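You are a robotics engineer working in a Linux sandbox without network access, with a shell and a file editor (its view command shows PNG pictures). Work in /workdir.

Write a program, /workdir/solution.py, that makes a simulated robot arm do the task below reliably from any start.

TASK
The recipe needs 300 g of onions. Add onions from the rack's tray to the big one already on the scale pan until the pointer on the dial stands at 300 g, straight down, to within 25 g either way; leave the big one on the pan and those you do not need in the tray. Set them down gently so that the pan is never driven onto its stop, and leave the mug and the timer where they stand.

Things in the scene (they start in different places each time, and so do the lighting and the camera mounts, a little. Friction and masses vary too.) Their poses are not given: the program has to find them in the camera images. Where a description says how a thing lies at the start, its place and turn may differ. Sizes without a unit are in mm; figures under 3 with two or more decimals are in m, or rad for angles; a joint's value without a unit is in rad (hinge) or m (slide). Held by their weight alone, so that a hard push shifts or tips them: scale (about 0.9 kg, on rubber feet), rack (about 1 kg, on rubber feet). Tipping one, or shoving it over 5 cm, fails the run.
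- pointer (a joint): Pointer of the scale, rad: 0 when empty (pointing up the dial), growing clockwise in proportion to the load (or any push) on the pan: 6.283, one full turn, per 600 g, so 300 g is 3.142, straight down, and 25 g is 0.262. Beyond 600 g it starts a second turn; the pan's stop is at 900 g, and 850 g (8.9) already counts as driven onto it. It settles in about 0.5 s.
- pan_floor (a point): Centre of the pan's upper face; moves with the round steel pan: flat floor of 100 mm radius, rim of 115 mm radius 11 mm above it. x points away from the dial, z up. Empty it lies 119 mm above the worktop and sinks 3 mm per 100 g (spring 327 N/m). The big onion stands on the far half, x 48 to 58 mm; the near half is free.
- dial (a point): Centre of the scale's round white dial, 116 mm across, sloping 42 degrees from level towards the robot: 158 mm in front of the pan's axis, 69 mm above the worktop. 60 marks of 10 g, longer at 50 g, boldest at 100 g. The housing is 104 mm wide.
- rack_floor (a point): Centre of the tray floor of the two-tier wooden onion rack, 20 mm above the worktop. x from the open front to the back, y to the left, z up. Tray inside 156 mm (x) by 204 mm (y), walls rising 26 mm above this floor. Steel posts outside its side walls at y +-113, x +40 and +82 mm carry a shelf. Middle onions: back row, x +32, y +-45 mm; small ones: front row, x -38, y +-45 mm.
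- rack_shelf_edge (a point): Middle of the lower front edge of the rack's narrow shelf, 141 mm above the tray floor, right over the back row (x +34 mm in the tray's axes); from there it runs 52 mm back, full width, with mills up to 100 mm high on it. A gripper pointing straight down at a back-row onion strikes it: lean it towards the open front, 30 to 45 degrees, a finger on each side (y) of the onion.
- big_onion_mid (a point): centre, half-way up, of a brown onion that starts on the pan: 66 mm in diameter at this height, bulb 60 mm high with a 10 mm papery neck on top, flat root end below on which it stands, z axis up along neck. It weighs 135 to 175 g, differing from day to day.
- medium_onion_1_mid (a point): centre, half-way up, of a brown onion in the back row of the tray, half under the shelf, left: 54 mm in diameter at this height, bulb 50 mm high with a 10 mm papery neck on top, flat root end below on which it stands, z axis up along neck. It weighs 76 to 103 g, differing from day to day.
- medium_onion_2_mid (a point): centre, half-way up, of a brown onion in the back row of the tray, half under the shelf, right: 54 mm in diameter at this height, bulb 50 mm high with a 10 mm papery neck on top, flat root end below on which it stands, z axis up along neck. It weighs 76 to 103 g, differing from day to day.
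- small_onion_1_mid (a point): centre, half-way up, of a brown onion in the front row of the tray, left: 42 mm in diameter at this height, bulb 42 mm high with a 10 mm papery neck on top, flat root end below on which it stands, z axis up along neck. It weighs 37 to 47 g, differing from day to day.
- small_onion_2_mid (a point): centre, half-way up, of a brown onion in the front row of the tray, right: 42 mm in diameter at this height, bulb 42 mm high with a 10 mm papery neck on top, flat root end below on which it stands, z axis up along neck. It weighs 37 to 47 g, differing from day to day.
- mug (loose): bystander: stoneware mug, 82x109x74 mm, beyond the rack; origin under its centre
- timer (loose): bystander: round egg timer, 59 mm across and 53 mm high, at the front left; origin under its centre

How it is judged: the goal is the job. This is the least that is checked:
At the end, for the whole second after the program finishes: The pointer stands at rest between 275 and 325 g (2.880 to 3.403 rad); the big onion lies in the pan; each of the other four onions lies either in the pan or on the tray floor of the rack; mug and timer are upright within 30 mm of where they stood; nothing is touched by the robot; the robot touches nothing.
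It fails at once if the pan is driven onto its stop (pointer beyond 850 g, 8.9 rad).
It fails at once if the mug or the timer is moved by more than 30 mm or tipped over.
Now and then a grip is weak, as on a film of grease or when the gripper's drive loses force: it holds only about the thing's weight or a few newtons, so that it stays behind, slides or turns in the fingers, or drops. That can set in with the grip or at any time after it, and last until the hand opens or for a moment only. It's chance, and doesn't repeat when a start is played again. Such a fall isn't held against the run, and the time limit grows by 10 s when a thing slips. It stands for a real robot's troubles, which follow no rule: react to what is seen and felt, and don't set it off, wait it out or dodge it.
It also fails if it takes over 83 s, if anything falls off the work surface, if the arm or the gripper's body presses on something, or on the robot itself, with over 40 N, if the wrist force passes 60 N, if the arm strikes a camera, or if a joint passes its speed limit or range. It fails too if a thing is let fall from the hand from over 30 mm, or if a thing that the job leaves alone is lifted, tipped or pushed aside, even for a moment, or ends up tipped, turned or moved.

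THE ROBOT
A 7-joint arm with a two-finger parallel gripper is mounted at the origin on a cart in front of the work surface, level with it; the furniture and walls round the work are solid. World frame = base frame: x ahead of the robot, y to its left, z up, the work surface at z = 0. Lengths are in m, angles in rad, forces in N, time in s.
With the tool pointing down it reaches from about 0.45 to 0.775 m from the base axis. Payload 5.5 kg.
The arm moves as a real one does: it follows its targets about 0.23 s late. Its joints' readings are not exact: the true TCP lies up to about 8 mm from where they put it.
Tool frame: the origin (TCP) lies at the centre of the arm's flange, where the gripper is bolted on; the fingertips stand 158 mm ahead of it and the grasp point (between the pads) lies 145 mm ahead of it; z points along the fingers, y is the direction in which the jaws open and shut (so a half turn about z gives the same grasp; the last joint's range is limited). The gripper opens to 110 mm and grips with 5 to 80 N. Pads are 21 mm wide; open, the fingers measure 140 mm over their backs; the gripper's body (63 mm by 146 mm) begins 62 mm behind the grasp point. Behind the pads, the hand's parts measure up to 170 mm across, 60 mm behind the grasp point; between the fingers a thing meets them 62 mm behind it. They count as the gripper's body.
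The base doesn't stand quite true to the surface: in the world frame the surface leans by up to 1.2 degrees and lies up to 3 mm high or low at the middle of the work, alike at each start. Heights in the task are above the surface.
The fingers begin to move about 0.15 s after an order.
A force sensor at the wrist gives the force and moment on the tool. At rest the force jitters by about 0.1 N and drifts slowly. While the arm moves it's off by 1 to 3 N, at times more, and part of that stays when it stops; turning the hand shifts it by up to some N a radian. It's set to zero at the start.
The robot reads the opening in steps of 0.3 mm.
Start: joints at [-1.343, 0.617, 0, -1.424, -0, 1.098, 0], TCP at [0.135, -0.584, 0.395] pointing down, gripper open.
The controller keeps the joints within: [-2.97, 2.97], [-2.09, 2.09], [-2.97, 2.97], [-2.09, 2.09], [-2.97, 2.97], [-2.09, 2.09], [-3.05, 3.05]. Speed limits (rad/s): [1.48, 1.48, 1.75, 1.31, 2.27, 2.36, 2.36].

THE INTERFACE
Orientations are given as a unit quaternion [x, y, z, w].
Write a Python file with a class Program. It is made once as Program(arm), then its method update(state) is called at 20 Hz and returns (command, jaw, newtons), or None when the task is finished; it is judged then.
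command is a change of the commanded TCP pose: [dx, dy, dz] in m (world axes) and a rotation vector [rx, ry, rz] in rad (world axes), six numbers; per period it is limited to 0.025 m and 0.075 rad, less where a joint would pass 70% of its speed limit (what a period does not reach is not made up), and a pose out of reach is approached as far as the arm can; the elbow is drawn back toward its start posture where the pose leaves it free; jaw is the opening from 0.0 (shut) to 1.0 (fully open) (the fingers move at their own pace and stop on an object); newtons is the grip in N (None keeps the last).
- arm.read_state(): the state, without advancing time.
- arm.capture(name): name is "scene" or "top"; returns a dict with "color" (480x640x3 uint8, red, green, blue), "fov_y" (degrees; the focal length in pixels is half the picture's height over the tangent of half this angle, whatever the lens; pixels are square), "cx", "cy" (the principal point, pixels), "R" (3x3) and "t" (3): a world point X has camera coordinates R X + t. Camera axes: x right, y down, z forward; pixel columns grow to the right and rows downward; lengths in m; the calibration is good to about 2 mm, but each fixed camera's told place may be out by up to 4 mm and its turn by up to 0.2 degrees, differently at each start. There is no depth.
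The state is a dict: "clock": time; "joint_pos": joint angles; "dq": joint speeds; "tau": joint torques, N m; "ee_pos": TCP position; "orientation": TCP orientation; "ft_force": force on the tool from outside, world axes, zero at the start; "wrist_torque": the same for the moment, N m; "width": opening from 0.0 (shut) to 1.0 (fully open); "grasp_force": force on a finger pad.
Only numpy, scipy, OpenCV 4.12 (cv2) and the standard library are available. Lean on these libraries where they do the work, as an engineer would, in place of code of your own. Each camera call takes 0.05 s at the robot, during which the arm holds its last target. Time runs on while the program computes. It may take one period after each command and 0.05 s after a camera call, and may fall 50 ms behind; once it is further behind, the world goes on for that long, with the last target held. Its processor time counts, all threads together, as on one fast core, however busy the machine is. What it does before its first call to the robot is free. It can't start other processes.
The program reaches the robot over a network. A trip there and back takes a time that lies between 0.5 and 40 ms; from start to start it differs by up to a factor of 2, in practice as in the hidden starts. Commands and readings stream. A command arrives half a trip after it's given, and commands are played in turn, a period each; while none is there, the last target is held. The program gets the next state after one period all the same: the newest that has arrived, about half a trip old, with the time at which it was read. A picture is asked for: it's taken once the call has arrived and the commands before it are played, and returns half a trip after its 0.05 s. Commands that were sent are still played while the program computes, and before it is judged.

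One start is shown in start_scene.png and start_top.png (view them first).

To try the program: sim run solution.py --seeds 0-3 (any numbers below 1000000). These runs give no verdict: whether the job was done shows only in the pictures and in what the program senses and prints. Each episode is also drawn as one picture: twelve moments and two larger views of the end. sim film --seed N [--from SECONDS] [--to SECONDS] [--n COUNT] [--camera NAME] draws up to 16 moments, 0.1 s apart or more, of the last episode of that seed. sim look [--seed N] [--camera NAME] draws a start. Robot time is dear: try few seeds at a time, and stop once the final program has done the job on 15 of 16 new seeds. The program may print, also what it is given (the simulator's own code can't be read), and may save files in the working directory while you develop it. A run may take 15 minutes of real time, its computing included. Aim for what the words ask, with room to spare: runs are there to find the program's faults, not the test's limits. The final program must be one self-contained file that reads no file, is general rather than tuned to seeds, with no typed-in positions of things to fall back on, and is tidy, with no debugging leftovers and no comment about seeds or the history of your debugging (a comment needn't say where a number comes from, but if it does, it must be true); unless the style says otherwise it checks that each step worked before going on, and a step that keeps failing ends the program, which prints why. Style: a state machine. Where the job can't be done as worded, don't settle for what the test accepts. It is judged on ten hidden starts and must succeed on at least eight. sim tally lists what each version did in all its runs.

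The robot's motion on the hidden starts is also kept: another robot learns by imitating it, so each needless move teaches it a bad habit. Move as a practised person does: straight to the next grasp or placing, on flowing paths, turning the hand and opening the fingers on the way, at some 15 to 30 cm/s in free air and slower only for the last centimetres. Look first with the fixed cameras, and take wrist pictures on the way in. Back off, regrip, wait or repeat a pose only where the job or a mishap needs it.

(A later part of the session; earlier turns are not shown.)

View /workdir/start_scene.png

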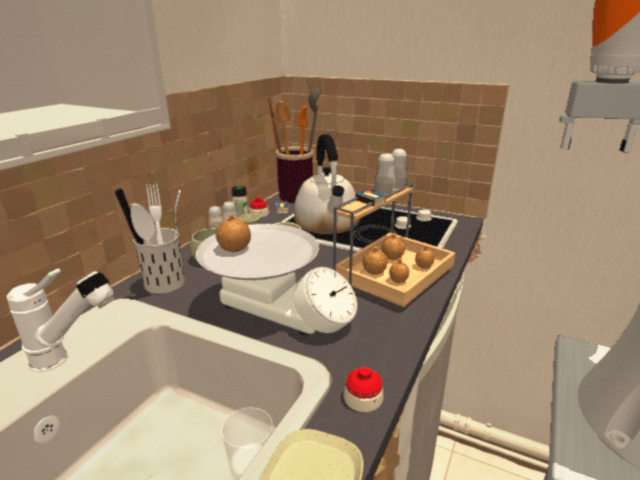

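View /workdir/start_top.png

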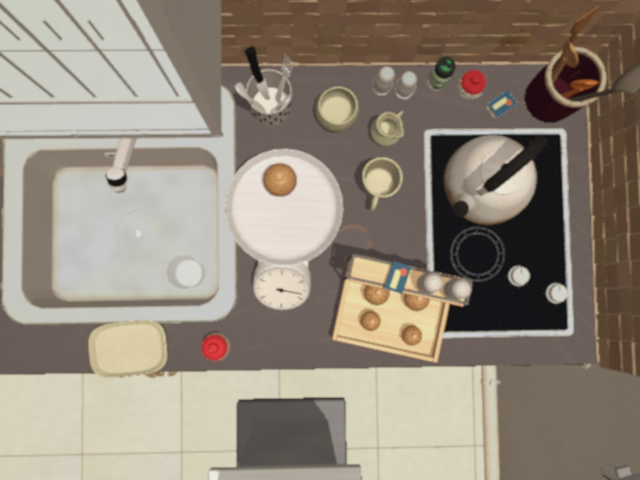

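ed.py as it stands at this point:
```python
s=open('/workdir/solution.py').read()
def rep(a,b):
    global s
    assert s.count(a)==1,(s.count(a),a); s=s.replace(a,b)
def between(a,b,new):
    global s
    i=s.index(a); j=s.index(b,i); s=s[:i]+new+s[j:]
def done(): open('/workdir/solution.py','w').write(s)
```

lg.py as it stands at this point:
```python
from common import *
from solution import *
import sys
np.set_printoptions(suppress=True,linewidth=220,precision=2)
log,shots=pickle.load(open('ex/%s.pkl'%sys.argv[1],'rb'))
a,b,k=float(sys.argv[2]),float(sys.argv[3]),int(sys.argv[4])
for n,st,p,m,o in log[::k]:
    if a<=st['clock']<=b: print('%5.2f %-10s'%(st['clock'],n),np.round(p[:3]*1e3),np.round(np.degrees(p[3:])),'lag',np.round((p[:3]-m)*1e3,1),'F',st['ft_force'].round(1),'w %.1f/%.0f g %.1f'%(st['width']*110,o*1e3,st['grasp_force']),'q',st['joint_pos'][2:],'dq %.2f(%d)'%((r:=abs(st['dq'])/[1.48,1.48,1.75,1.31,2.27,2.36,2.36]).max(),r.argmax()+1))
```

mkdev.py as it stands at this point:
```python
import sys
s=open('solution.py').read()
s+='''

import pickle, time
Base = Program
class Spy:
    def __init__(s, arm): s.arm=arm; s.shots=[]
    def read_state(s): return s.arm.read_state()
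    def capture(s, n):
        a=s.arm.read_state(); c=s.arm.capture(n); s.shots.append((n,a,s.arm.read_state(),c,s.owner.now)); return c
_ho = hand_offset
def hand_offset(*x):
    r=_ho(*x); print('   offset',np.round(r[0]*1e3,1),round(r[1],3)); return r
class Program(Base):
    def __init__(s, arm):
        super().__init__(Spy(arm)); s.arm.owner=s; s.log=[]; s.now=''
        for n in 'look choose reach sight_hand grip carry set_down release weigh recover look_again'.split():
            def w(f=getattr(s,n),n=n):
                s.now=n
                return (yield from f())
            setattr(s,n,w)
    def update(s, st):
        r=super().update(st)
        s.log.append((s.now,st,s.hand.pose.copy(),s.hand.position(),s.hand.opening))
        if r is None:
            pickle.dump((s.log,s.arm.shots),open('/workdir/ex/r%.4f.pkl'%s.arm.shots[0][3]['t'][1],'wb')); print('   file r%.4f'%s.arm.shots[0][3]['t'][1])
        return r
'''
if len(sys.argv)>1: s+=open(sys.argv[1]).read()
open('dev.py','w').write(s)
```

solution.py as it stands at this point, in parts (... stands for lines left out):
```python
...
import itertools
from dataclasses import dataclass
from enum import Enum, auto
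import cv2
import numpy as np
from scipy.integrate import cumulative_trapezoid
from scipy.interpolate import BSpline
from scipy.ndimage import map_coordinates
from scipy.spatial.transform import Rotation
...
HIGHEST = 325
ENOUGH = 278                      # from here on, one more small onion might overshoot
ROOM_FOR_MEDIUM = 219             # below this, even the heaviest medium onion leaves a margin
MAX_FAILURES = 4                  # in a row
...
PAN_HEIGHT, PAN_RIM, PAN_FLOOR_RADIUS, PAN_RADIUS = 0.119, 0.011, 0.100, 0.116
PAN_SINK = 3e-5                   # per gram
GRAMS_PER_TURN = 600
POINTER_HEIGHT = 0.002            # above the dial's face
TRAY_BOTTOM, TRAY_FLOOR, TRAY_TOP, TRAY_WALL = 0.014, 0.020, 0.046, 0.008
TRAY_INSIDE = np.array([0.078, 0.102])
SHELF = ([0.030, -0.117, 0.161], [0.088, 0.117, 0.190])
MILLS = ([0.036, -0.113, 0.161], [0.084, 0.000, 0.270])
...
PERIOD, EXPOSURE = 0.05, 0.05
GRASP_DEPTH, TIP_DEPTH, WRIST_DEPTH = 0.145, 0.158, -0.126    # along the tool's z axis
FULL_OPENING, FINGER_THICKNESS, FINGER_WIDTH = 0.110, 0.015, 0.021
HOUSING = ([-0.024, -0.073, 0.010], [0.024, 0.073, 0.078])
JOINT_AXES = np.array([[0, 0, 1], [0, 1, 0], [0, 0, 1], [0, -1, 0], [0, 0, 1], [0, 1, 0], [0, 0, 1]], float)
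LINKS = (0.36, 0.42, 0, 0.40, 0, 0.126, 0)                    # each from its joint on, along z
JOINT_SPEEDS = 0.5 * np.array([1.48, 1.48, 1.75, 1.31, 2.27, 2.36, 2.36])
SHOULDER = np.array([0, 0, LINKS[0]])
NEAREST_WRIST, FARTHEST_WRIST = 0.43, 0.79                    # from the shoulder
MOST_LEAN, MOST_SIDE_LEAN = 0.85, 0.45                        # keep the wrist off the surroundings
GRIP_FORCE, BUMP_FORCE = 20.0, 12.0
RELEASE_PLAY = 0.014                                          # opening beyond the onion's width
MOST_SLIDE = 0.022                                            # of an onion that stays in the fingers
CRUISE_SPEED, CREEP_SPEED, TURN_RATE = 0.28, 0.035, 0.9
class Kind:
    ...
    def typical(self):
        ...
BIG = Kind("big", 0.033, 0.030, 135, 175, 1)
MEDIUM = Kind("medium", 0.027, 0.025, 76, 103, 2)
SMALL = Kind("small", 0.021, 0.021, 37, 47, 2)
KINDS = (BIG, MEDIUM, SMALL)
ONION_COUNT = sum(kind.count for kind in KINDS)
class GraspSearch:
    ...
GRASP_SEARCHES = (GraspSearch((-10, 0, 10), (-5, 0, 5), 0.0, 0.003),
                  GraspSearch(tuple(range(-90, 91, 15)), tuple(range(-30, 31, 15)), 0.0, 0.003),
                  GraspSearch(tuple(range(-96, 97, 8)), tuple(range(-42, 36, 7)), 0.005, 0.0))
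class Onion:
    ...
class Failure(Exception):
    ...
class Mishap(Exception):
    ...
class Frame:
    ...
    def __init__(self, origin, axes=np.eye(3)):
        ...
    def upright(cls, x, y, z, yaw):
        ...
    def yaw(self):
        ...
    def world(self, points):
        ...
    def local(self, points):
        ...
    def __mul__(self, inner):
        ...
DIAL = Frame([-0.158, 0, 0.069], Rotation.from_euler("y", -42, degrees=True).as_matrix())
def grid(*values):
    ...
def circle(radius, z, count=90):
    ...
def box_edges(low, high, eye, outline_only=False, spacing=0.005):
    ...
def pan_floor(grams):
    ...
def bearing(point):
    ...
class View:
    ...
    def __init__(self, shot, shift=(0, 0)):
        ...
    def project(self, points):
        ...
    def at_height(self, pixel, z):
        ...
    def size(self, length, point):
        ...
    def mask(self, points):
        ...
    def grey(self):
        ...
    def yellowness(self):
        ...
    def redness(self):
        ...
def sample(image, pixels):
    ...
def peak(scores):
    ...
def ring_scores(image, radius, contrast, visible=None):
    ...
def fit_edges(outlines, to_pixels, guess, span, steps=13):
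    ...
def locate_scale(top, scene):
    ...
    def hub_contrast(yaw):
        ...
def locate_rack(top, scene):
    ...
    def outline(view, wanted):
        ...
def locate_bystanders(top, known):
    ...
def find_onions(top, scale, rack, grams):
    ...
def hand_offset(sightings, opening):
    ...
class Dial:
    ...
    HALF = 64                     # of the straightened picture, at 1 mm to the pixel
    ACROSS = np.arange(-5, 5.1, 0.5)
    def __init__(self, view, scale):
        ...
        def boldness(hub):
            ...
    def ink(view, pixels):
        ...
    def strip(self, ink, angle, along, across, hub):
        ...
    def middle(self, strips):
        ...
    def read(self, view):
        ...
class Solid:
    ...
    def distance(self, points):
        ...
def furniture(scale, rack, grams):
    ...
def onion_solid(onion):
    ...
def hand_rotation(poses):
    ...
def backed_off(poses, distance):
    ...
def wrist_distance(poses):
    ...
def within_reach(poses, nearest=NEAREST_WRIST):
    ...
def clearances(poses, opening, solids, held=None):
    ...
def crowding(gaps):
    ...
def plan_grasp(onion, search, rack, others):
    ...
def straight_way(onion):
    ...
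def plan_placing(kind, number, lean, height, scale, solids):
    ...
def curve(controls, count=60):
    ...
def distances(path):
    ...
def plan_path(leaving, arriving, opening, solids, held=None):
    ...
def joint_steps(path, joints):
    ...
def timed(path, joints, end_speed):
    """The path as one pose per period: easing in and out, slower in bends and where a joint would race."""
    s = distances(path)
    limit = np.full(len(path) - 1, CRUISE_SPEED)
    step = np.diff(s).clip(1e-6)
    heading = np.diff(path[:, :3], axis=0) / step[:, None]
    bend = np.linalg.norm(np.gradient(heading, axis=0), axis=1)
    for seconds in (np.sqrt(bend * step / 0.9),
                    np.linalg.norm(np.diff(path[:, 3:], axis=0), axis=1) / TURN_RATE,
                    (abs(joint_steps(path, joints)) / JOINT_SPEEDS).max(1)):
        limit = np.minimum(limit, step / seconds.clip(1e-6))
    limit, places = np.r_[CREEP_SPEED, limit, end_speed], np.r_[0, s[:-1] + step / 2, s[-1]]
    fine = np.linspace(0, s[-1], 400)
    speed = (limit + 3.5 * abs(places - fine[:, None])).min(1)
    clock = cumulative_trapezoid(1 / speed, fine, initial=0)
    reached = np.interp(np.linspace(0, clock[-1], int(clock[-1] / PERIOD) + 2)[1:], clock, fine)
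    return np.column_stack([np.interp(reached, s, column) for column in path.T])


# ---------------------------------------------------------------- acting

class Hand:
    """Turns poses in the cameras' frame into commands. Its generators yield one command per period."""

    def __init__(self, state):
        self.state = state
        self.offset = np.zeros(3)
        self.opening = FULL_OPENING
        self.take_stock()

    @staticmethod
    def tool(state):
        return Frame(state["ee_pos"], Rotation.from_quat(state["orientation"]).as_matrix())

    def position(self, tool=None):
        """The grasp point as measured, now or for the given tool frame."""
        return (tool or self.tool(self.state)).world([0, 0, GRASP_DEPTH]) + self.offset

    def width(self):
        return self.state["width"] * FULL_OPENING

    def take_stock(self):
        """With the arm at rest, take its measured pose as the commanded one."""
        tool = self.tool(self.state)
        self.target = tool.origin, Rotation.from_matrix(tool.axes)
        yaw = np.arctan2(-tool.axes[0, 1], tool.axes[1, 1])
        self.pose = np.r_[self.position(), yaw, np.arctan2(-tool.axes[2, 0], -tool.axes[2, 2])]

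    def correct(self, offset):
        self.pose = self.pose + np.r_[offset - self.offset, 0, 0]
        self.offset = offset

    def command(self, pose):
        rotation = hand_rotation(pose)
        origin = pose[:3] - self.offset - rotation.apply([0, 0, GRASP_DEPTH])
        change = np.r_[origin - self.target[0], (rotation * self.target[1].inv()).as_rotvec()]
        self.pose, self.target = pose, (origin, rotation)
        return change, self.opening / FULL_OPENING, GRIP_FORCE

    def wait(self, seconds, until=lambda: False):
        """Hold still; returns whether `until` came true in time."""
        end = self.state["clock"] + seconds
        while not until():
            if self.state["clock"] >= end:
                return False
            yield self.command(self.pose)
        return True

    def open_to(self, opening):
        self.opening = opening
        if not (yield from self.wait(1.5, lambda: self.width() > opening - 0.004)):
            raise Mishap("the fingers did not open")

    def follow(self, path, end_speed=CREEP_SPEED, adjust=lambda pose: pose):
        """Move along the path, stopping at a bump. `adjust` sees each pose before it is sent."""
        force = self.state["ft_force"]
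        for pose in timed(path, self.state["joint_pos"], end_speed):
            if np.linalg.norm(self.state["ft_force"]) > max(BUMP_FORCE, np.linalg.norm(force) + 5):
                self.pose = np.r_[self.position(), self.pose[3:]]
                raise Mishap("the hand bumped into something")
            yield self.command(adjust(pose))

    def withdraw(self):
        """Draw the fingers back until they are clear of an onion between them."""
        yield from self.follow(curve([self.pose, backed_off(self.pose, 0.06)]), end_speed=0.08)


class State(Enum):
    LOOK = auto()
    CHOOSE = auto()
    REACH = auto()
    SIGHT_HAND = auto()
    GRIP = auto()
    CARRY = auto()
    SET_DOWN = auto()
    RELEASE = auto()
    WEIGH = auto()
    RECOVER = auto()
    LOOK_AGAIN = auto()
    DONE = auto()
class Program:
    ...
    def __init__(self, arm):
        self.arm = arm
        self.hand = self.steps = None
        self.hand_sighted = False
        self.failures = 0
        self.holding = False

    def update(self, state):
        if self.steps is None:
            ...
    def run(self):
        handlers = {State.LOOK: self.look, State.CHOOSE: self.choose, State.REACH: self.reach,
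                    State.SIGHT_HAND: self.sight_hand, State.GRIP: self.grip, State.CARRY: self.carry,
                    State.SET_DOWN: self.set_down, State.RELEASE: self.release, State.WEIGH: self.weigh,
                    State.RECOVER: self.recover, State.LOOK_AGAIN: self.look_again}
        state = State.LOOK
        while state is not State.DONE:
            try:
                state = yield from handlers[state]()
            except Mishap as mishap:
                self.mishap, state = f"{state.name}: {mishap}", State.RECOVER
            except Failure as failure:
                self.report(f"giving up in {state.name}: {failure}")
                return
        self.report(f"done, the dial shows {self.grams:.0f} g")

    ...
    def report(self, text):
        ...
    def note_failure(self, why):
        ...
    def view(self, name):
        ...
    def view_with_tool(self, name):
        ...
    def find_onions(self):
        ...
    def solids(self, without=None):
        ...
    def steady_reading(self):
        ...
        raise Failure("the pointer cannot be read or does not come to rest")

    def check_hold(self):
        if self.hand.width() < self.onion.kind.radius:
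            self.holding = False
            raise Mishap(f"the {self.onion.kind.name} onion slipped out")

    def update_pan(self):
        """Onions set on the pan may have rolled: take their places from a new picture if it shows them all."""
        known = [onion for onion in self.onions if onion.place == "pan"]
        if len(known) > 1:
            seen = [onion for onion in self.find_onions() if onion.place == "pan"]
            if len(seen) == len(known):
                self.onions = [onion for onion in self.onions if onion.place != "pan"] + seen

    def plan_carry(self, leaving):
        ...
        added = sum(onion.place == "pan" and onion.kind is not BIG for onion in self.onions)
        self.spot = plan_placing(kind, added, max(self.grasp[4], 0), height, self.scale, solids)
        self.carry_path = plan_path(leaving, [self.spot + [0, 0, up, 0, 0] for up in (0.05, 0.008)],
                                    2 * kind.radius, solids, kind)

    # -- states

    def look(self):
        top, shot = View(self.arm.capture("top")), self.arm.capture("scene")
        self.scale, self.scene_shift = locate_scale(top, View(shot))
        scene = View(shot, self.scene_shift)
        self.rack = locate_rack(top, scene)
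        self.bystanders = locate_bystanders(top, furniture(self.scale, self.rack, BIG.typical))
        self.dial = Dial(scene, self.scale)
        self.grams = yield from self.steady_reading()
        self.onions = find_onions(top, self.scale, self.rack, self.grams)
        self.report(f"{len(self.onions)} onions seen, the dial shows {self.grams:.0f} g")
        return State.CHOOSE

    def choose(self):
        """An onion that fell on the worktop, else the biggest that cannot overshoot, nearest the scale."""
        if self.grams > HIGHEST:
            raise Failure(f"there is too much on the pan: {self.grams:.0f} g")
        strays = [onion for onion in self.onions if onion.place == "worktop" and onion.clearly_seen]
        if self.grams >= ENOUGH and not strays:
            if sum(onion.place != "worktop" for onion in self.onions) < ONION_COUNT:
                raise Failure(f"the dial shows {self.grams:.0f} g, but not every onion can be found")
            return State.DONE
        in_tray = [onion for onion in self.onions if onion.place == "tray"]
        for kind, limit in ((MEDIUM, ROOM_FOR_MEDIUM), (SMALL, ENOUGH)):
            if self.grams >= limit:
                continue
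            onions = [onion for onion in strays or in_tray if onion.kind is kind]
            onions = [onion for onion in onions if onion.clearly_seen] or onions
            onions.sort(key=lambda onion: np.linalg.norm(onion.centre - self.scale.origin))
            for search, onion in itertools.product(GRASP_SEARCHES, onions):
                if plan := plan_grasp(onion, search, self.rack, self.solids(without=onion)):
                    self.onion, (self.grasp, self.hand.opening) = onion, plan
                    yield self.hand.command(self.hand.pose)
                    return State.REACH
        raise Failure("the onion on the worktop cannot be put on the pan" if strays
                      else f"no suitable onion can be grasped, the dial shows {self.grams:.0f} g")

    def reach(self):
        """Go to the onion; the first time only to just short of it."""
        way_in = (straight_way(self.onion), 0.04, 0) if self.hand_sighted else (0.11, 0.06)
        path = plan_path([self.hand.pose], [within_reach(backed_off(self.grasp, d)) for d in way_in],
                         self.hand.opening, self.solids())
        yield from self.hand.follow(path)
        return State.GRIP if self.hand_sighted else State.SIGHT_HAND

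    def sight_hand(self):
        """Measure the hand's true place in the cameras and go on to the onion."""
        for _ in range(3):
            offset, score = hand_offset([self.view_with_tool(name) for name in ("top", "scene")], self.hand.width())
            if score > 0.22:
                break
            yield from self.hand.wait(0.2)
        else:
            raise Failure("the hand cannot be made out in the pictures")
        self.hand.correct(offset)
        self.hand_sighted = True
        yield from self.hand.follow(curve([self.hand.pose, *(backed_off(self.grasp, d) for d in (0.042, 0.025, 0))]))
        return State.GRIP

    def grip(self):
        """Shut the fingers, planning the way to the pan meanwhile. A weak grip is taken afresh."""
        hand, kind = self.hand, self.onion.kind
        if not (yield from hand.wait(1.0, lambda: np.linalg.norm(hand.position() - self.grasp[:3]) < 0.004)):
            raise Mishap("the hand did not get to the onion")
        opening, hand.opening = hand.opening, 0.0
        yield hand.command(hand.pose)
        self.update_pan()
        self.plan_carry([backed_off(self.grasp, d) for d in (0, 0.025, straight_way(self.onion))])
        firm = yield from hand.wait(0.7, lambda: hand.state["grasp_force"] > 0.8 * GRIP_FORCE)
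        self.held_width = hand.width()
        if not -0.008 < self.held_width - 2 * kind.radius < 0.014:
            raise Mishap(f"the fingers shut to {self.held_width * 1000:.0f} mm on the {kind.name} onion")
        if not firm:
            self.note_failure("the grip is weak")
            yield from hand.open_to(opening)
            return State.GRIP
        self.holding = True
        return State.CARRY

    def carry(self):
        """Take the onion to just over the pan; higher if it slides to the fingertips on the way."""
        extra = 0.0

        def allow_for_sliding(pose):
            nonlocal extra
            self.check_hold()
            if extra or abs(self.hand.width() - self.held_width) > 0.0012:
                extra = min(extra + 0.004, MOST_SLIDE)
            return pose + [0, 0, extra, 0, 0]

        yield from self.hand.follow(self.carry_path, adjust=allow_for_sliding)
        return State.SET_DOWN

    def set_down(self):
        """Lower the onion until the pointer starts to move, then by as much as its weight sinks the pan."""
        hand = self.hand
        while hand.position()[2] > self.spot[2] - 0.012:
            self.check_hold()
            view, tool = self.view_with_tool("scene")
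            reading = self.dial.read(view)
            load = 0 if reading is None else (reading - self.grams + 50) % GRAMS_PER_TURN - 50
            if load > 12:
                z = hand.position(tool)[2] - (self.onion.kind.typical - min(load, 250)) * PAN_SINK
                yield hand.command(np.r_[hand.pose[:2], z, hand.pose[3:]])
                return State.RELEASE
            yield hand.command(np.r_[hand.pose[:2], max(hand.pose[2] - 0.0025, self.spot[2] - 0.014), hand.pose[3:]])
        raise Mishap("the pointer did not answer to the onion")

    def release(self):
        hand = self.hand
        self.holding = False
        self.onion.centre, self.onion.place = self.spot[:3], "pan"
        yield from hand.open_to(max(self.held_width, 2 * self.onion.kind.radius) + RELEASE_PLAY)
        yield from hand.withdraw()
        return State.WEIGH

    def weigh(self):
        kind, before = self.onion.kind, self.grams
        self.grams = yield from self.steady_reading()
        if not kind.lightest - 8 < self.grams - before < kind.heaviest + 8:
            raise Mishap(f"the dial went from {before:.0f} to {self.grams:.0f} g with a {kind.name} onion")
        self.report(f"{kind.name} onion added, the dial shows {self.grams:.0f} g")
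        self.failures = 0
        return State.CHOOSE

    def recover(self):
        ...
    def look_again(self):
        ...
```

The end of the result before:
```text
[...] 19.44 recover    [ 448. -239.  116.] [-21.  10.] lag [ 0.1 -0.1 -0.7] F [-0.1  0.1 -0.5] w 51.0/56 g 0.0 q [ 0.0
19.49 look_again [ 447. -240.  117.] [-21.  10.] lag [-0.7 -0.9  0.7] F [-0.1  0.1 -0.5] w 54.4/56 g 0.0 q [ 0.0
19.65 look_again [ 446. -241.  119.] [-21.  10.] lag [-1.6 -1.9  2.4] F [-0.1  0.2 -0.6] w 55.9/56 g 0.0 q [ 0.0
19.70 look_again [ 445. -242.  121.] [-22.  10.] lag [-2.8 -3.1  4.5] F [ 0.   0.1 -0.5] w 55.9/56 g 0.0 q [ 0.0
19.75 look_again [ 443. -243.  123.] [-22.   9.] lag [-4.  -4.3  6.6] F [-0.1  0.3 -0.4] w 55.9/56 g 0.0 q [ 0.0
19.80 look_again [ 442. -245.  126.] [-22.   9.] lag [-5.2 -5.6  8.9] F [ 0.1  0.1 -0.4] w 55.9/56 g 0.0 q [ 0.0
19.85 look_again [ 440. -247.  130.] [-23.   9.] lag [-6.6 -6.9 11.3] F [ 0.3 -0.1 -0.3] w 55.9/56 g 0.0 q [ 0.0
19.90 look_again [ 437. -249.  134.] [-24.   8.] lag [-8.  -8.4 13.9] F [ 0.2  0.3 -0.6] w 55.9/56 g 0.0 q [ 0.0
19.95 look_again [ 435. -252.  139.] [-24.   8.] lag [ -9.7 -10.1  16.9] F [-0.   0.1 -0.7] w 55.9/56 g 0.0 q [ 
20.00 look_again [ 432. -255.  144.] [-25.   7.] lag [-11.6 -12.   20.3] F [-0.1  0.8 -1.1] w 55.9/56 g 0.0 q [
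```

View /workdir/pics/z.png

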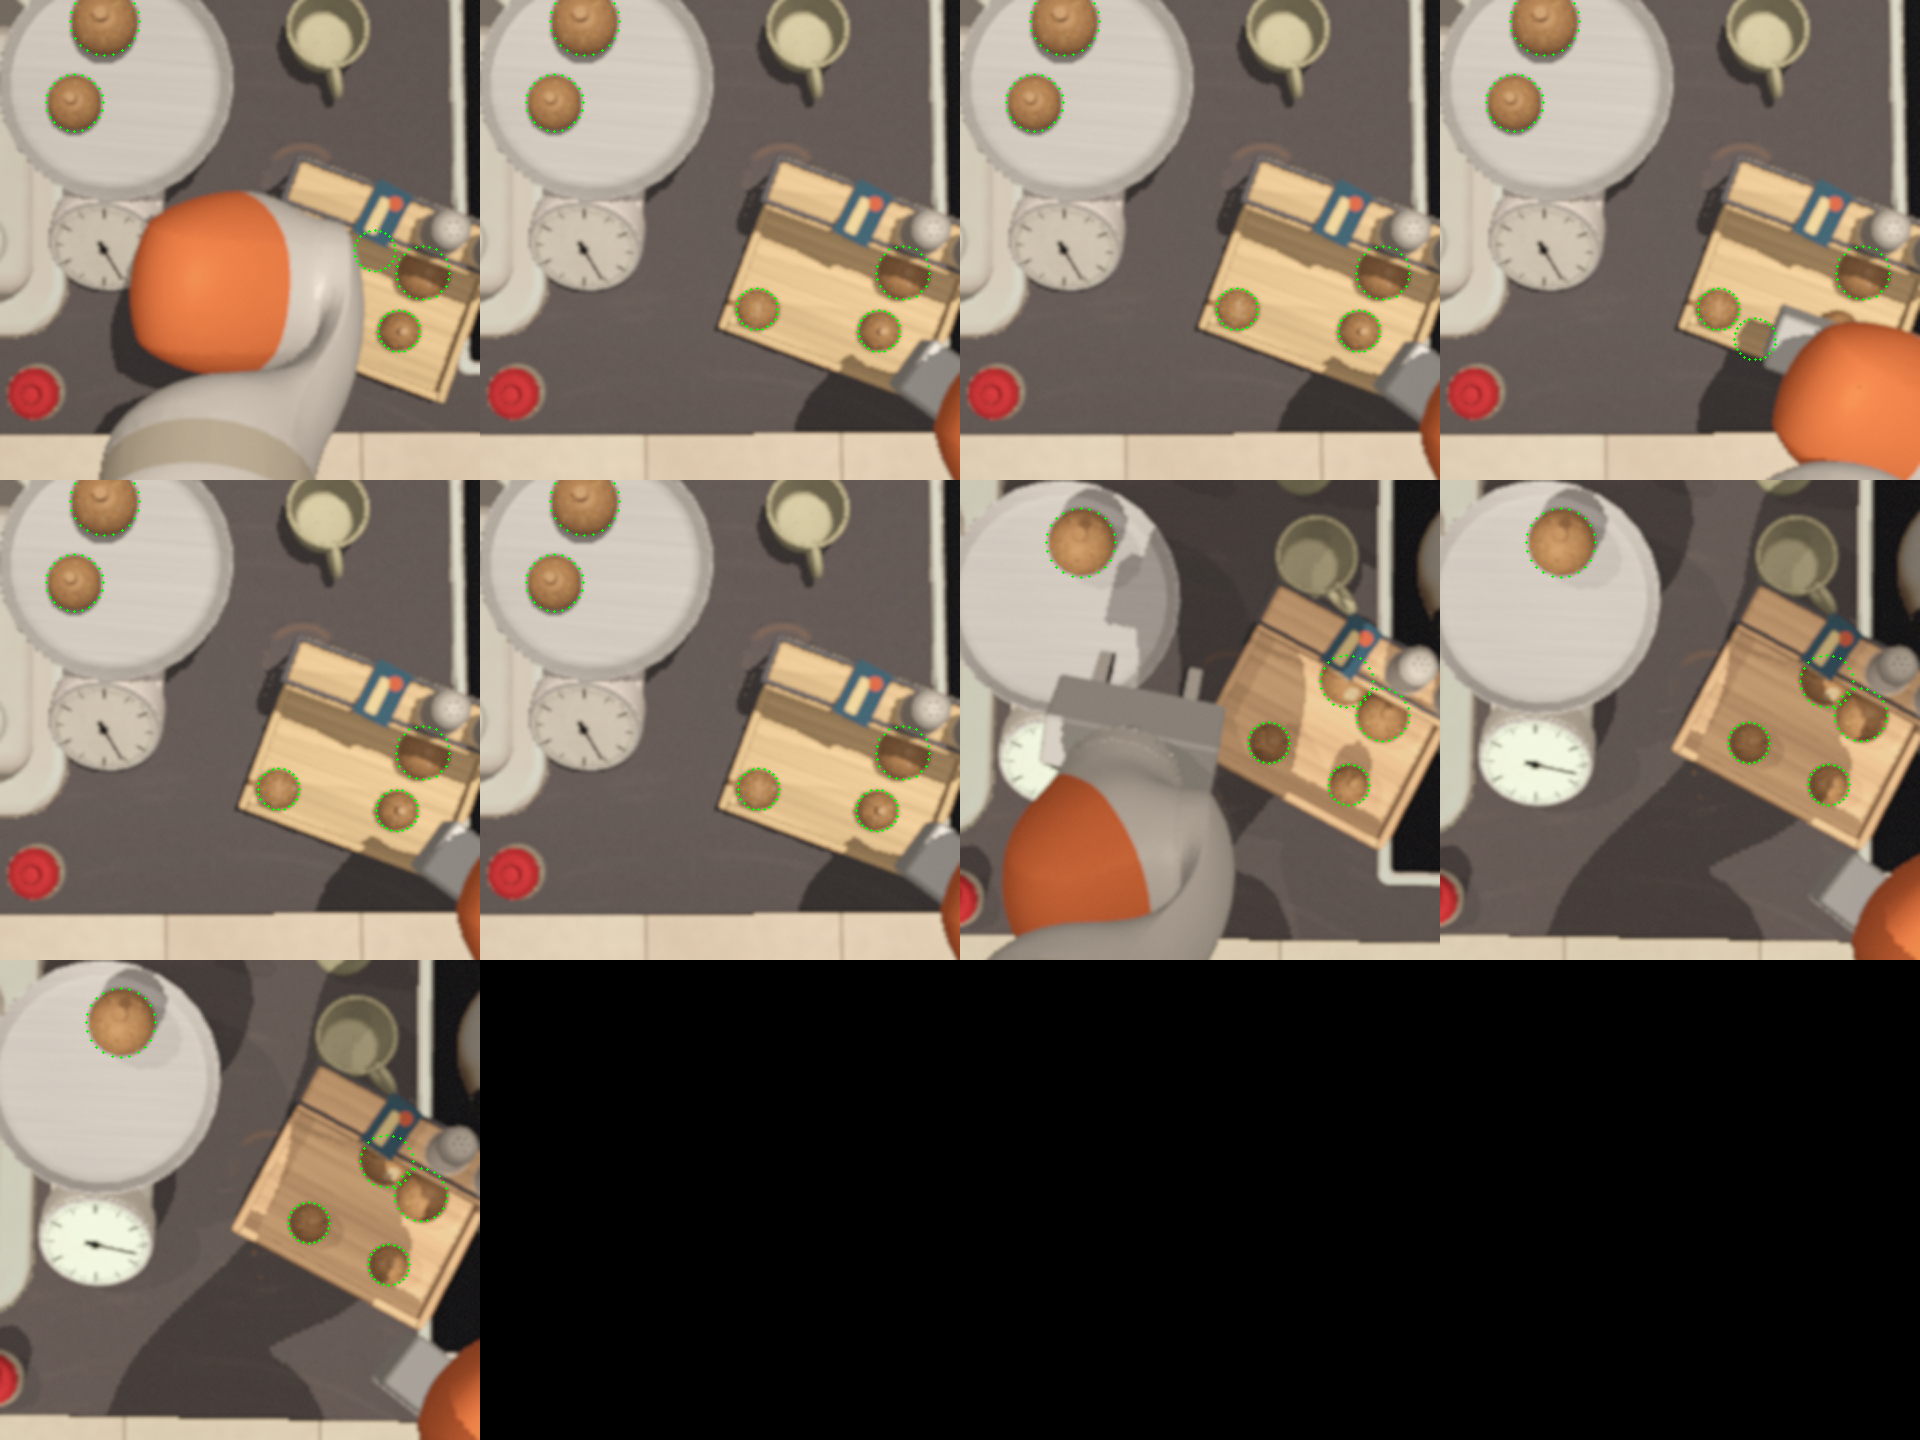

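```bash
cd /workdir; python3 - <<'E'
from ed import *
between("    def choose(self):","    def reach(self)",'''    def choose(self):
        """An onion that fell on the worktop, else the biggest that cannot overshoot."""
        if self.grams > HIGHEST:
            raise Failure(f"there is too much on the pan: {self.grams:.0f} g")
        strays = [onion for onion in self.onions if onion.place == "worktop" and onion.clearly_seen]
        in_tray = [onion for onion in self.onions if onion.place == "tray"]
        if self.grams >= ENOUGH and not strays:
            if sum(onion.place != "worktop" for onion in self.onions) < ONION_COUNT:
                raise Failure(f"the dial shows {self.grams:.0f} g, but not every onion can be found")
            return State.DONE
        smalls_can_do = self.grams + SMALL.heaviest * sum(onion.kind is SMALL for onion in in_tray) > ENOUGH
        for kind, useful in ((MEDIUM, self.grams < ROOM_FOR_MEDIUM),
                             (SMALL, self.grams < ENOUGH and (smalls_can_do or strays))):
            if useful and self.pick_from([onion for onion in strays or in_tray if onion.kind is kind]):
                self.hand.opening = self.grasp_opening
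                yield self.hand.command(self.hand.pose)
                return State.REACH
        raise Failure("the onion on the worktop cannot be put on the pan" if strays
                      else f"no suitable onion can be grasped, the dial shows {self.grams:.0f} g")

''')
rep("    def update_pan(self):",'''    def pick_from(self, onions):
        """Settle on an onion and its grasp: clearly seen, easy to take and near the scale, in that order."""
        onions = sorted(onions, key=lambda onion: np.linalg.norm(onion.centre - self.scale.origin))
        for clear, search, onion in itertools.product((True, False), GRASP_SEARCHES, onions):
            if onion.clearly_seen == clear:
                if plan := plan_grasp(onion, search, self.rack, self.solids(without=onion)):
                    self.onion, (self.grasp, self.grasp_opening) = onion, plan
                    return True
        return False

    def update_pan(self):''')
rep("        opening, hand.opening = hand.opening, 0.0\n","        hand.opening = 0.0\n")
rep("hand.open_to(opening)","hand.open_to(self.grasp_opening)")
between("    def carry(self):","    def set_down",'''    def carry(self):
        """Take the onion to just over the pan; higher if it slides to the fingertips on the way."""
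        hand, extra = self.hand, 0.0
        for pose in hand.guarded(self.carry_path):
            self.check_hold()
            over_tray = self.onion.place == "tray" and abs(self.rack.local(pose[:3])[1]) < TRAY_INSIDE[1]
            if over_tray and hand.state["grasp_force"] < 0.4 * GRIP_FORCE:
                return State.PUT_BACK
            if extra or abs(hand.width() - self.held_width) > 0.0012:
                extra = min(extra + 0.004, MOST_SLIDE)
            yield hand.command(pose + [0, 0, extra, 0, 0])
        return State.SET_DOWN

    def put_back(self):
        """The grip gave way over the tray: take the onion back the way it came and grip it afresh."""
        hand = self.hand
        self.note_failure("the grip went weak")
        passed = np.linalg.norm(self.carry_path[:, :3] - hand.pose[:3], axis=1).argmin()
        for pose in hand.guarded(np.vstack([hand.pose, self.carry_path[:max(passed, 1)][::-1], self.grasp])):
            self.check_hold()
            yield hand.command(pose)
        self.holding = False
        yield from hand.open_to(self.grasp_opening)
        return State.GRIP

''')
between("    def follow(self","    def withdraw",'''    def guarded(self, path, end_speed=CREEP_SPEED):
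        """The path's poses, one for each period, for as long as the hand bumps into nothing."""
        limit = max(BUMP_FORCE, np.linalg.norm(self.state["ft_force"]) + 5)
        for pose in timed(path, self.state["joint_pos"], end_speed):
            if np.linalg.norm(self.state["ft_force"]) > limit:
                self.pose = np.r_[self.position(), self.pose[3:]]
                raise Mishap("the hand bumped into something")
            yield pose

    def follow(self, path, end_speed=CREEP_SPEED):
        for pose in self.guarded(path, end_speed):
            yield self.command(pose)

''')
rep('''"""Turns poses in the cameras' frame into commands. Its generators yield one command per period."""''','''"""Turns poses in the cameras' frame into commands, one for each period."""''')
rep("    SET_DOWN = auto()\n","    PUT_BACK = auto()\n    SET_DOWN = auto()\n")
between("        handlers = {","        state = State.LOOK\n",'''        handlers = {State.LOOK: self.look, State.CHOOSE: self.choose, State.REACH: self.reach,
                    State.SIGHT_HAND: self.sight_hand, State.GRIP: self.grip, State.CARRY: self.carry,
                    State.PUT_BACK: self.put_back, State.SET_DOWN: self.set_down, State.RELEASE: self.release,
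                    State.WEIGH: self.weigh, State.RECOVER: self.recover, State.LOOK_AGAIN: self.look_again}
''')
rep('''        self.hand = self.steps = None
        self.hand_sighted = False
        self.failures = 0
        self.holding = False
''','''        self.hand = self.steps = None
        self.scale = self.rack = self.dial = self.scene_shift = self.grams = None
        self.onions, self.bystanders = [], []
        self.onion = self.grasp = self.grasp_opening = self.held_width = self.spot = self.carry_path = None
        self.hand_sighted = self.holding = False
        self.failures, self.mishap = 0, None
''')
rep('''            offset, score = hand_offset([self.view_with_tool(name) for name in ("top", "scene")], self.hand.width())
''','''            sightings = [self.view_with_tool(name) for name in ("top", "scene")]
            offset, score = hand_offset(sightings, self.hand.width())
''')
rep('''        yield from self.hand.follow(curve([self.hand.pose, *(backed_off(self.grasp, d) for d in (0.042, 0.025, 0))]))
''','''        way_in = [backed_off(self.grasp, d) for d in (0.042, 0.025, 0)]
        yield from self.hand.follow(curve([self.hand.pose, *way_in]))
''')
rep('''            yield hand.command(np.r_[hand.pose[:2], max(hand.pose[2] - 0.0025, self.spot[2] - 0.014), hand.pose[3:]])
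''','''            z = max(hand.pose[2] - 0.0025, self.spot[2] - 0.014)
            yield hand.command(np.r_[hand.pose[:2], z, hand.pose[3:]])
''')
rep('''    def release(self):
''','''    def release(self):
        """Open the fingers a little and draw them clear."""
''')
rep('''    def weigh(self):
''','''    def weigh(self):
        """Check that the dial has risen by one such onion."""
''')
rep('''    def look(self):
''','''    def look(self):
        """Find the scale, the rack, the bystanders and the onions, and read the dial."""
''')
done()
E
sed -i 's/grip carry set_down/grip carry put_back set_down/' mkdev.py
cat > weak.txt <<'E'

Logged = Program
class Program(Logged):
    n = 0
    def update(s, st):
        r = super().update(st)
        if s.now == 'carry': s.n += 1
        if r and s.now in ('carry','put_back') and ((s.grams < 200 and s.n >= 12 and s.failures + (s.now == 'carry') == 1) ): r = (r[0], r[1], 5.0)
        if r and s.grams > 200 and not hasattr(s,'k') and s.now == 'grip': s.k = s.n
        if r and hasattr(s,'k') and s.now in ('carry','put_back') and s.n - s.k < 6: r = (r[0], r[1], 5.0)
        return r
E
python3 t8.py | grep -c "^medium\|^small"; python3 mkdev.py weak.txt; sim run dev.py --seeds 107 | grep -v printed; sed -n 1,140p solution.py
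```

```text
108
seed 107: stopped at 0.38 s: the program stopped with an error, or used up its computing time (0.38 s, 0.22 s of it while the program computed)
  peaks (forces smoothed over 0.04 s; joint_speed as a share of its limit): {'wrist_N': 0.02, 'joint_speed': 0.0}
    Traceback (most recent call last):
      File "/workdir/dev.py", line 1069, in update
        if r and s.grams > 200 and not hasattr(s,'k') and s.now == 'grip': s.k = s.n
                 ^^^^^^^^^^^^^
    TypeError: '>' not supported between instances of 'NoneType' and 'int'
1 run
"""Weigh out 300 g of onions: move onions from the rack's tray to the scale pan.

The two fixed cameras give the scale, the rack and the onions; the hand is sighted in the
same cameras just before the first grasp, which takes out the error of the joint readings.
The dial tells when an onion has touched the pan and which onion to fetch next.

A hand pose is [x, y, z, yaw, lean]: the grasp point, the heading of the fingers and their
lean from the vertical. The jaws always shut horizontally. Units are m, rad, N and grams.
"""
import itertools
from dataclasses import dataclass
from enum import Enum, auto

import cv2
import numpy as np
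from scipy.integrate import cumulative_trapezoid
from scipy.interpolate import BSpline
from scipy.ndimage import map_coordinates
from scipy.spatial.transform import Rotation

cv2.setNumThreads(1)

# The job
HIGHEST = 325
ENOUGH = 278                      # from here on, one more small onion might overshoot
ROOM_FOR_MEDIUM = 219             # below this, even the heaviest medium onion leaves a margin
MAX_FAILURES = 4                  # in a row

# The scale and the rack; heights are above the worktop
PAN_HEIGHT, PAN_RIM, PAN_FLOOR_RADIUS, PAN_RADIUS = 0.119, 0.011, 0.100, 0.116
PAN_SINK = 3e-5                   # per gram
GRAMS_PER_TURN = 600
POINTER_HEIGHT = 0.002            # above the dial's face
TRAY_BOTTOM, TRAY_FLOOR, TRAY_TOP, TRAY_WALL = 0.014, 0.020, 0.046, 0.008
TRAY_INSIDE = np.array([0.078, 0.102])
SHELF = ([0.030, -0.117, 0.161], [0.088, 0.117, 0.190])
MILLS = ([0.036, -0.113, 0.161], [0.084, 0.000, 0.270])

# The robot
PERIOD, EXPOSURE = 0.05, 0.05
GRASP_DEPTH, TIP_DEPTH, WRIST_DEPTH = 0.145, 0.158, -0.126    # along the tool's z axis
FULL_OPENING, FINGER_THICKNESS, FINGER_WIDTH = 0.110, 0.015, 0.021
HOUSING = ([-0.024, -0.073, 0.010], [0.024, 0.073, 0.078])
JOINT_AXES = np.array([[0, 0, 1], [0, 1, 0], [0, 0, 1], [0, -1, 0], [0, 0, 1], [0, 1, 0], [0, 0, 1]], float)
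LINKS = (0.36, 0.42, 0, 0.40, 0, 0.126, 0)                    # each from its joint on, along z
JOINT_SPEEDS = 0.5 * np.array([1.48, 1.48, 1.75, 1.31, 2.27, 2.36, 2.36])
SHOULDER = np.array([0, 0, LINKS[0]])
NEAREST_WRIST, FARTHEST_WRIST = 0.43, 0.79                    # from the shoulder
MOST_LEAN, MOST_SIDE_LEAN = 0.85, 0.45                        # keep the wrist off the surroundings
GRIP_FORCE, BUMP_FORCE = 20.0, 12.0
RELEASE_PLAY = 0.014                                          # opening beyond the onion's width
MOST_SLIDE = 0.022                                            # of an onion that stays in the fingers
CRUISE_SPEED, CREEP_SPEED, TURN_RATE = 0.28, 0.035, 0.9


@dataclass(frozen=True)
class Kind:
    name: str
    radius: float
    mid_height: float
    lightest: float
    heaviest: float
    count: int

    @property
    def typical(self):
        return (self.lightest + self.heaviest) / 2


BIG = Kind("big", 0.033, 0.030, 135, 175, 1)
MEDIUM = Kind("medium", 0.027, 0.025, 76, 103, 2)
SMALL = Kind("small", 0.021, 0.021, 37, 47, 2)
KINDS = (BIG, MEDIUM, SMALL)
ONION_COUNT = sum(kind.count for kind in KINDS)


@dataclass(frozen=True)
class GraspSearch:
    turns: tuple                  # degrees from the usual heading
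    leans: tuple                  # degrees from the usual lean
    short: float                  # how far the grasp point stops short of the onion's centre
    least_gap: float


# The usual grasp first, then all headings and leans, lastly with the fingertips.
GRASP_SEARCHES = (GraspSearch((-10, 0, 10), (-5, 0, 5), 0.0, 0.003),
                  GraspSearch(tuple(range(-90, 91, 15)), tuple(range(-30, 31, 15)), 0.0, 0.003),
                  GraspSearch(tuple(range(-96, 97, 8)), tuple(range(-42, 36, 7)), 0.005, 0.0))


@dataclass(eq=False)
class Onion:
    kind: Kind
    centre: np.ndarray
    place: str                    # "pan", "tray" or "worktop"
    clearly_seen: bool = True


class Failure(Exception):
    """The job cannot go on."""


class Mishap(Exception):
    """A step went wrong, but can be tried again after a fresh look."""


# ---------------------------------------------------------------- geometry

class Frame:
    """An origin and three axes (the columns of a rotation matrix)."""

    def __init__(self, origin, axes=np.eye(3)):
        self.origin, self.axes = np.array(origin, float), axes

    @classmethod
    def upright(cls, x, y, z, yaw):
        return cls([x, y, z], Rotation.from_euler("z", yaw).as_matrix())

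    @property
    def yaw(self):
        return np.arctan2(self.axes[1, 0], self.axes[0, 0])

    def world(self, points):
        return np.asarray(points) @ self.axes.T + self.origin

    def local(self, points):
        return (np.asarray(points) - self.origin) @ self.axes

    def __mul__(self, inner):
        return Frame(self.world(inner.origin), self.axes @ inner.axes)


# In the scale's frame: x runs up the dial, y to its left, z out of its face.
DIAL = Frame([-0.158, 0, 0.069], Rotation.from_euler("y", -42, degrees=True).as_matrix())


def grid(*values):
    """All combinations of the values, one to a row."""
    return np.stack(np.meshgrid(*values, indexing="ij"), -1).reshape(-1, len(values))
```

```bash
cd /workdir; sed -i 's/if r and s.grams > 200/if r and s.grams and s.grams > 200/' weak.txt; python3 mkdev.py weak.txt; sim run dev.py --seeds 107 | grep -v printed | tee o.txt; python3 lg.py $(grep -o 'r0\.[0-9]*' o.txt) 4.8 8.2 2 | cut -c1-112
```

```text
seed 107: ran (20.54 s, 0.53 s of it while the program computed)
  peaks (forces smoothed over 0.04 s; joint_speed as a share of its limit): {'wrist_N': 5.75, 'joint_speed': 0.48}
      0.4 s  5 onions seen, the dial shows 176 g
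       offset [ 0.6 -6.   0.6] 0.43
      5.3 s  the grip went weak
     11.7 s  medium onion added, the dial shows 262 g
     14.6 s  the grip went weak
     15.7 s  the grip went weak
     16.9 s  the grip went weak
     18.1 s  the grip went weak
     19.2 s  the grip went weak
     19.2 s  giving up in PUT_BACK: 5 tries in a row went wrong
       file r0.5875
seed 107 drawn, picture: /workdir/pics/film_67_107.png
1 run
 4.85 carry      [ 546. -193.   52.] [-4. 32.] lag [-3.6  0.2  5.5] F [-2.   1.7  5.5] w 52.6/0 g 20.0 q [ 0.26 
 4.95 carry      [ 543. -192.   58.] [-4. 32.] lag [-6.5  0.4 10.6] F [ 1.   0.8 -1.1] w 52.6/0 g 20.0 q [ 0.26 
 5.05 carry      [ 538. -192.   66.] [-4. 31.] lag [-10.    0.7  16.2] F [ 0.8  0.6 -1.3] w 52.6/0 g 20.0 q [ 0.
 5.15 carry      [ 530. -191.   78.] [-4. 30.] lag [-14.4   1.   23.3] F [ 1.1  0.6 -1.5] w 52.6/0 g 20.0 q [ 0.
 5.25 carry      [ 520. -191.   94.] [-4. 28.] lag [-20.3   1.5  32.6] F [ 1.3  0.7 -0.7] w 52.6/0 g 20.0 q [ 0.
 5.35 put_back   [ 517. -190.  100.] [-4. 27.] lag [-18.    2.   29.1] F [ 1.5  0.7 -2.4] w 52.9/0 g 5.0 q [ 0.2
 5.45 put_back   [ 519. -191.   96.] [-4. 28.] lag [-7.9  0.5 12.4] F [0.6 0.9 0.2] w 52.9/0 g 5.0 q [ 0.29 -2.0
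 5.55 put_back   [ 523. -191.   90.] [-4. 29.] lag [ 1.  -0.3 -2.9] F [-0.2  0.5  1.4] w 52.9/0 g 5.0 q [ 0.29 -
 5.65 put_back   [ 528. -191.   81.] [-4. 30.] lag [  7.8  -0.7 -13.4] F [0.2 0.4 0.3] w 52.9/0 g 5.0 q [ 0.29 -
 5.75 put_back   [ 535. -192.   71.] [-4. 31.] lag [ 12.6  -1.  -20.8] F [-0.2  0.   0.5] w 52.9/0 g 5.0 q [ 0.2
 5.85 put_back   [ 539. -192.   64.] [-4. 31.] lag [ 13.5  -1.  -22.1] F [ 0.1  1.  -0.5] w 52.9/0 g 5.0 q [ 0.2
 5.95 put_back   [ 542. -192.   59.] [-4. 32.] lag [ 11.8  -0.8 -19.2] F [ 2.1  1.2 -1.1] w 52.9/0 g 5.0 q [ 0.2
 6.05 put_back   [ 545. -192.   55.] [-4. 32.] lag [  9.3  -0.7 -15.1] F [ 0.2  0.9 -1.4] w 52.9/0 g 5.0 q [ 0.2
 6.15 put_back   [ 546. -193.   52.] [-4. 32.] lag [  7.   -0.5 -11.2] F [ 1.4  1.1 -2. ] w 52.9/0 g 5.0 q [ 0.2
 6.25 put_back   [ 547. -193.   51.] [-4. 32.] lag [ 5.1 -0.4 -8.2] F [ 0.9  0.8 -0.9] w 52.9/0 g 5.0 q [ 0.28 -
 6.35 put_back   [ 548. -193.   49.] [-4. 32.] lag [ 3.7 -0.3 -5.8] F [ 0.   0.9 -0.4] w 52.9/0 g 5.0 q [ 0.27 -
 6.45 put_back   [ 549. -193.   48.] [-4. 32.] lag [ 2.6 -0.2 -4.1] F [ 0.5  0.4 -0.6] w 52.9/0 g 5.0 q [ 0.27 -
 6.55 put_back   [ 549. -193.   48.] [-4. 32.] lag [ 1.9 -0.2 -2.9] F [ 0.3  0.6 -1.1] w 52.9/0 g 5.0 q [ 0.27 -
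 6.65 put_back   [ 549. -193.   47.] [-4. 32.] lag [ 1.3 -0.1 -2. ] F [ 1.3  1.3 -0.8] w 52.9/0 g 5.0 q [ 0.27 -
 6.75 put_back   [ 550. -193.   47.] [-4. 32.] lag [ 1.  -0.1 -1.4] F [ 0.6  0.8 -0.8] w 52.9/0 g 5.0 q [ 0.27 -
 6.85 put_back   [ 550. -193.   47.] [-4. 32.] lag [ 0.7 -0.1 -1. ] F [ 0.5  1.  -0.3] w 52.9/0 g 5.0 q [ 0.27 -
 6.95 put_back   [ 550. -193.   47.] [-4. 32.] lag [ 0.5 -0.1 -0.7] F [ 0.8  0.6 -0.7] w 52.9/0 g 5.0 q [ 0.27 -
 7.05 put_back   [ 550. -193.   47.] [-4. 32.] lag [ 0.4 -0.1 -0.5] F [ 0.6  0.9 -0.6] w 52.9/0 g 5.0 q [ 0.27 -
 7.15 put_back   [ 550. -193.   47.] [-4. 32.] lag [ 0.2 -0.  -0.3] F [-0.1  1.5  1.4] w 52.9/67 g 5.0 q [ 0.27 
 7.25 put_back   [ 550. -193.   47.] [-4. 32.] lag [ 0.1 -0.  -0.2] F [-1.3  2.1  4.9] w 52.9/67 g 5.0 q [ 0.27 
 7.35 put_back   [ 550. -193.   47.] [-4. 32.] lag [-0.  -0.  -0.1] F [0.5 1.  0.4] w 59.3/67 g 0.0 q [ 0.27 -1.
 7.45 grip       [ 550. -193.   47.] [-4. 32.] lag [ 0. -0. -0.] F [0.6 1.  0.2] w 66.0/0 g 0.0 q [ 0.27 -1.98 -
 7.55 grip       [ 550. -193.   47.] [-4. 32.] lag [-0. -0.  0.] F [0.7 0.9 0.4] w 66.9/0 g 0.0 q [ 0.27 -1.98 -
 7.65 carry      [ 549. -193.   48.] [-4. 32.] lag [-1.   0.1  1.6] F [0.5 1.  0.4] w 52.6/0 g 20.0 q [ 0.27 -1.
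 7.75 carry      [ 546. -193.   52.] [-4. 32.] lag [-3.5  0.3  5.7] F [ 0.8  0.9 -0.5] w 52.6/0 g 20.0 q [ 0.27 
 7.85 carry      [ 543. -192.   58.] [-4. 32.] lag [-6.5  0.4 10.6] F [ 1.3  0.9 -0.9] w 52.6/0 g 20.0 q [ 0.27 
 7.95 carry      [ 538. -192.   66.] [-4. 31.] lag [-10.    0.7  16.2] F [ 1.1  0.9 -1.2] w 52.6/0 g 20.0 q [ 0.
 8.05 carry      [ 530. -191.   78.] [-4. 30.] lag [-14.4   1.   23.3] F [ 0.9 -0.3 -1.4] w 52.6/0 g 20.0 q [ 0.
 8.15 carry      [ 520. -191.   94.] [-4. 28.] lag [-20.3   1.4  32.6] F [ 1.6  0.2 -1.9] w 52.6/0 g 20.0 q [ 0.
```

```bash
cd /workdir; python3 - <<'E'
import pickle
log,_=pickle.load(open('ex/r0.5875.pkl','rb'))
print([(round(st['clock'],2),n[:3],round(st['grasp_force'])) for n,st,*_ in log if 14.3<st['clock'] and (n=='carry' or st['grasp_force']>1)][:70])
from ed import *
between("    limit = np.full(len(path) - 1","    limit, places",'''    step = np.diff(s).clip(1e-6)
    heading = np.diff(path[:, :3], axis=0) / step[:, None]
    curvature = np.linalg.norm(np.gradient(heading, axis=0), axis=1) / step
    limit = np.sqrt(BEND_ACCELERATION / curvature.clip(1e-6)).clip(CREEP_SPEED, CRUISE_SPEED)
    for seconds in (np.linalg.norm(np.diff(path[:, 3:], axis=0), axis=1) / TURN_RATE,
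                    (abs(joint_steps(path, joints)) / JOINT_SPEEDS).max(1)):
        limit = np.minimum(limit, step / seconds.clip(1e-6))
''')
rep("CRUISE_SPEED, CREEP_SPEED, TURN_RATE = 0.28, 0.035, 0.9","CRUISE_SPEED, CREEP_SPEED, TURN_RATE, BEND_ACCELERATION = 0.28, 0.035, 0.9, 0.9")
done()
E
```

```text
[(14.52, 'car', 20), (14.57, 'put', 5), (14.62, 'put', 5), (14.67, 'put', 5), (14.72, 'put', 5), (14.77, 'put', 5), (14.82, 'put', 5), (14.87, 'put', 5), (14.92, 'put', 5), (14.97, 'put', 5), (15.02, 'put', 5), (15.07, 'put', 5), (15.12, 'put', 5), (15.17, 'put', 5), (15.22, 'put', 5), (15.27, 'put', 5), (15.32, 'put', 5), (15.69, 'car', 20), (15.74, 'put', 5), (15.79, 'put', 5), (15.84, 'put', 5), (15.89, 'put', 5), (15.94, 'put', 5), (15.99, 'put', 5), (16.04, 'put', 5), (16.09, 'put', 5), (16.14, 'put', 5), (16.19, 'put', 5), (16.24, 'put', 5), (16.29, 'put', 5), (16.34, 'put', 5), (16.39, 'put', 5), (16.44, 'put', 5), (16.49, 'put', 5), (16.86, 'car', 20), (16.91, 'put', 5), (16.96, 'put', 5), (17.01, 'put', 5), (17.06, 'put', 5), (17.11, 'put', 5), (17.16, 'put', 5), (17.21, 'put', 5), (17.26, 'put', 5), (17.31, 'put', 5), (17.36, 'put', 5), (17.41, 'put', 5), (17.46, 'put', 5), (17.51, 'put', 5), (17.56, 'put', 5), (17.61, 'put', 5), (17.66, 'put', 5), (18.02, 'car', 20), (18.07, 'put', 5), (18.12, 'put', 5), (18.17, 'put', 5), (18.22, 'put', 5), (18.27, 'put', 5), (18.32, 'put', 5), (18.37, 'put', 5), (18.42, 'put', 5), (18.47, 'put', 5), (18.52, 'put', 5), (18.57, 'put', 5), (18.62, 'put', 5), (18.67, 'put', 5), (18.72, 'put', 5), (18.77, 'put', 5), (18.82, 'put', 5), (19.18, 'car', 20), (19.23, 'put', 5)]
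```

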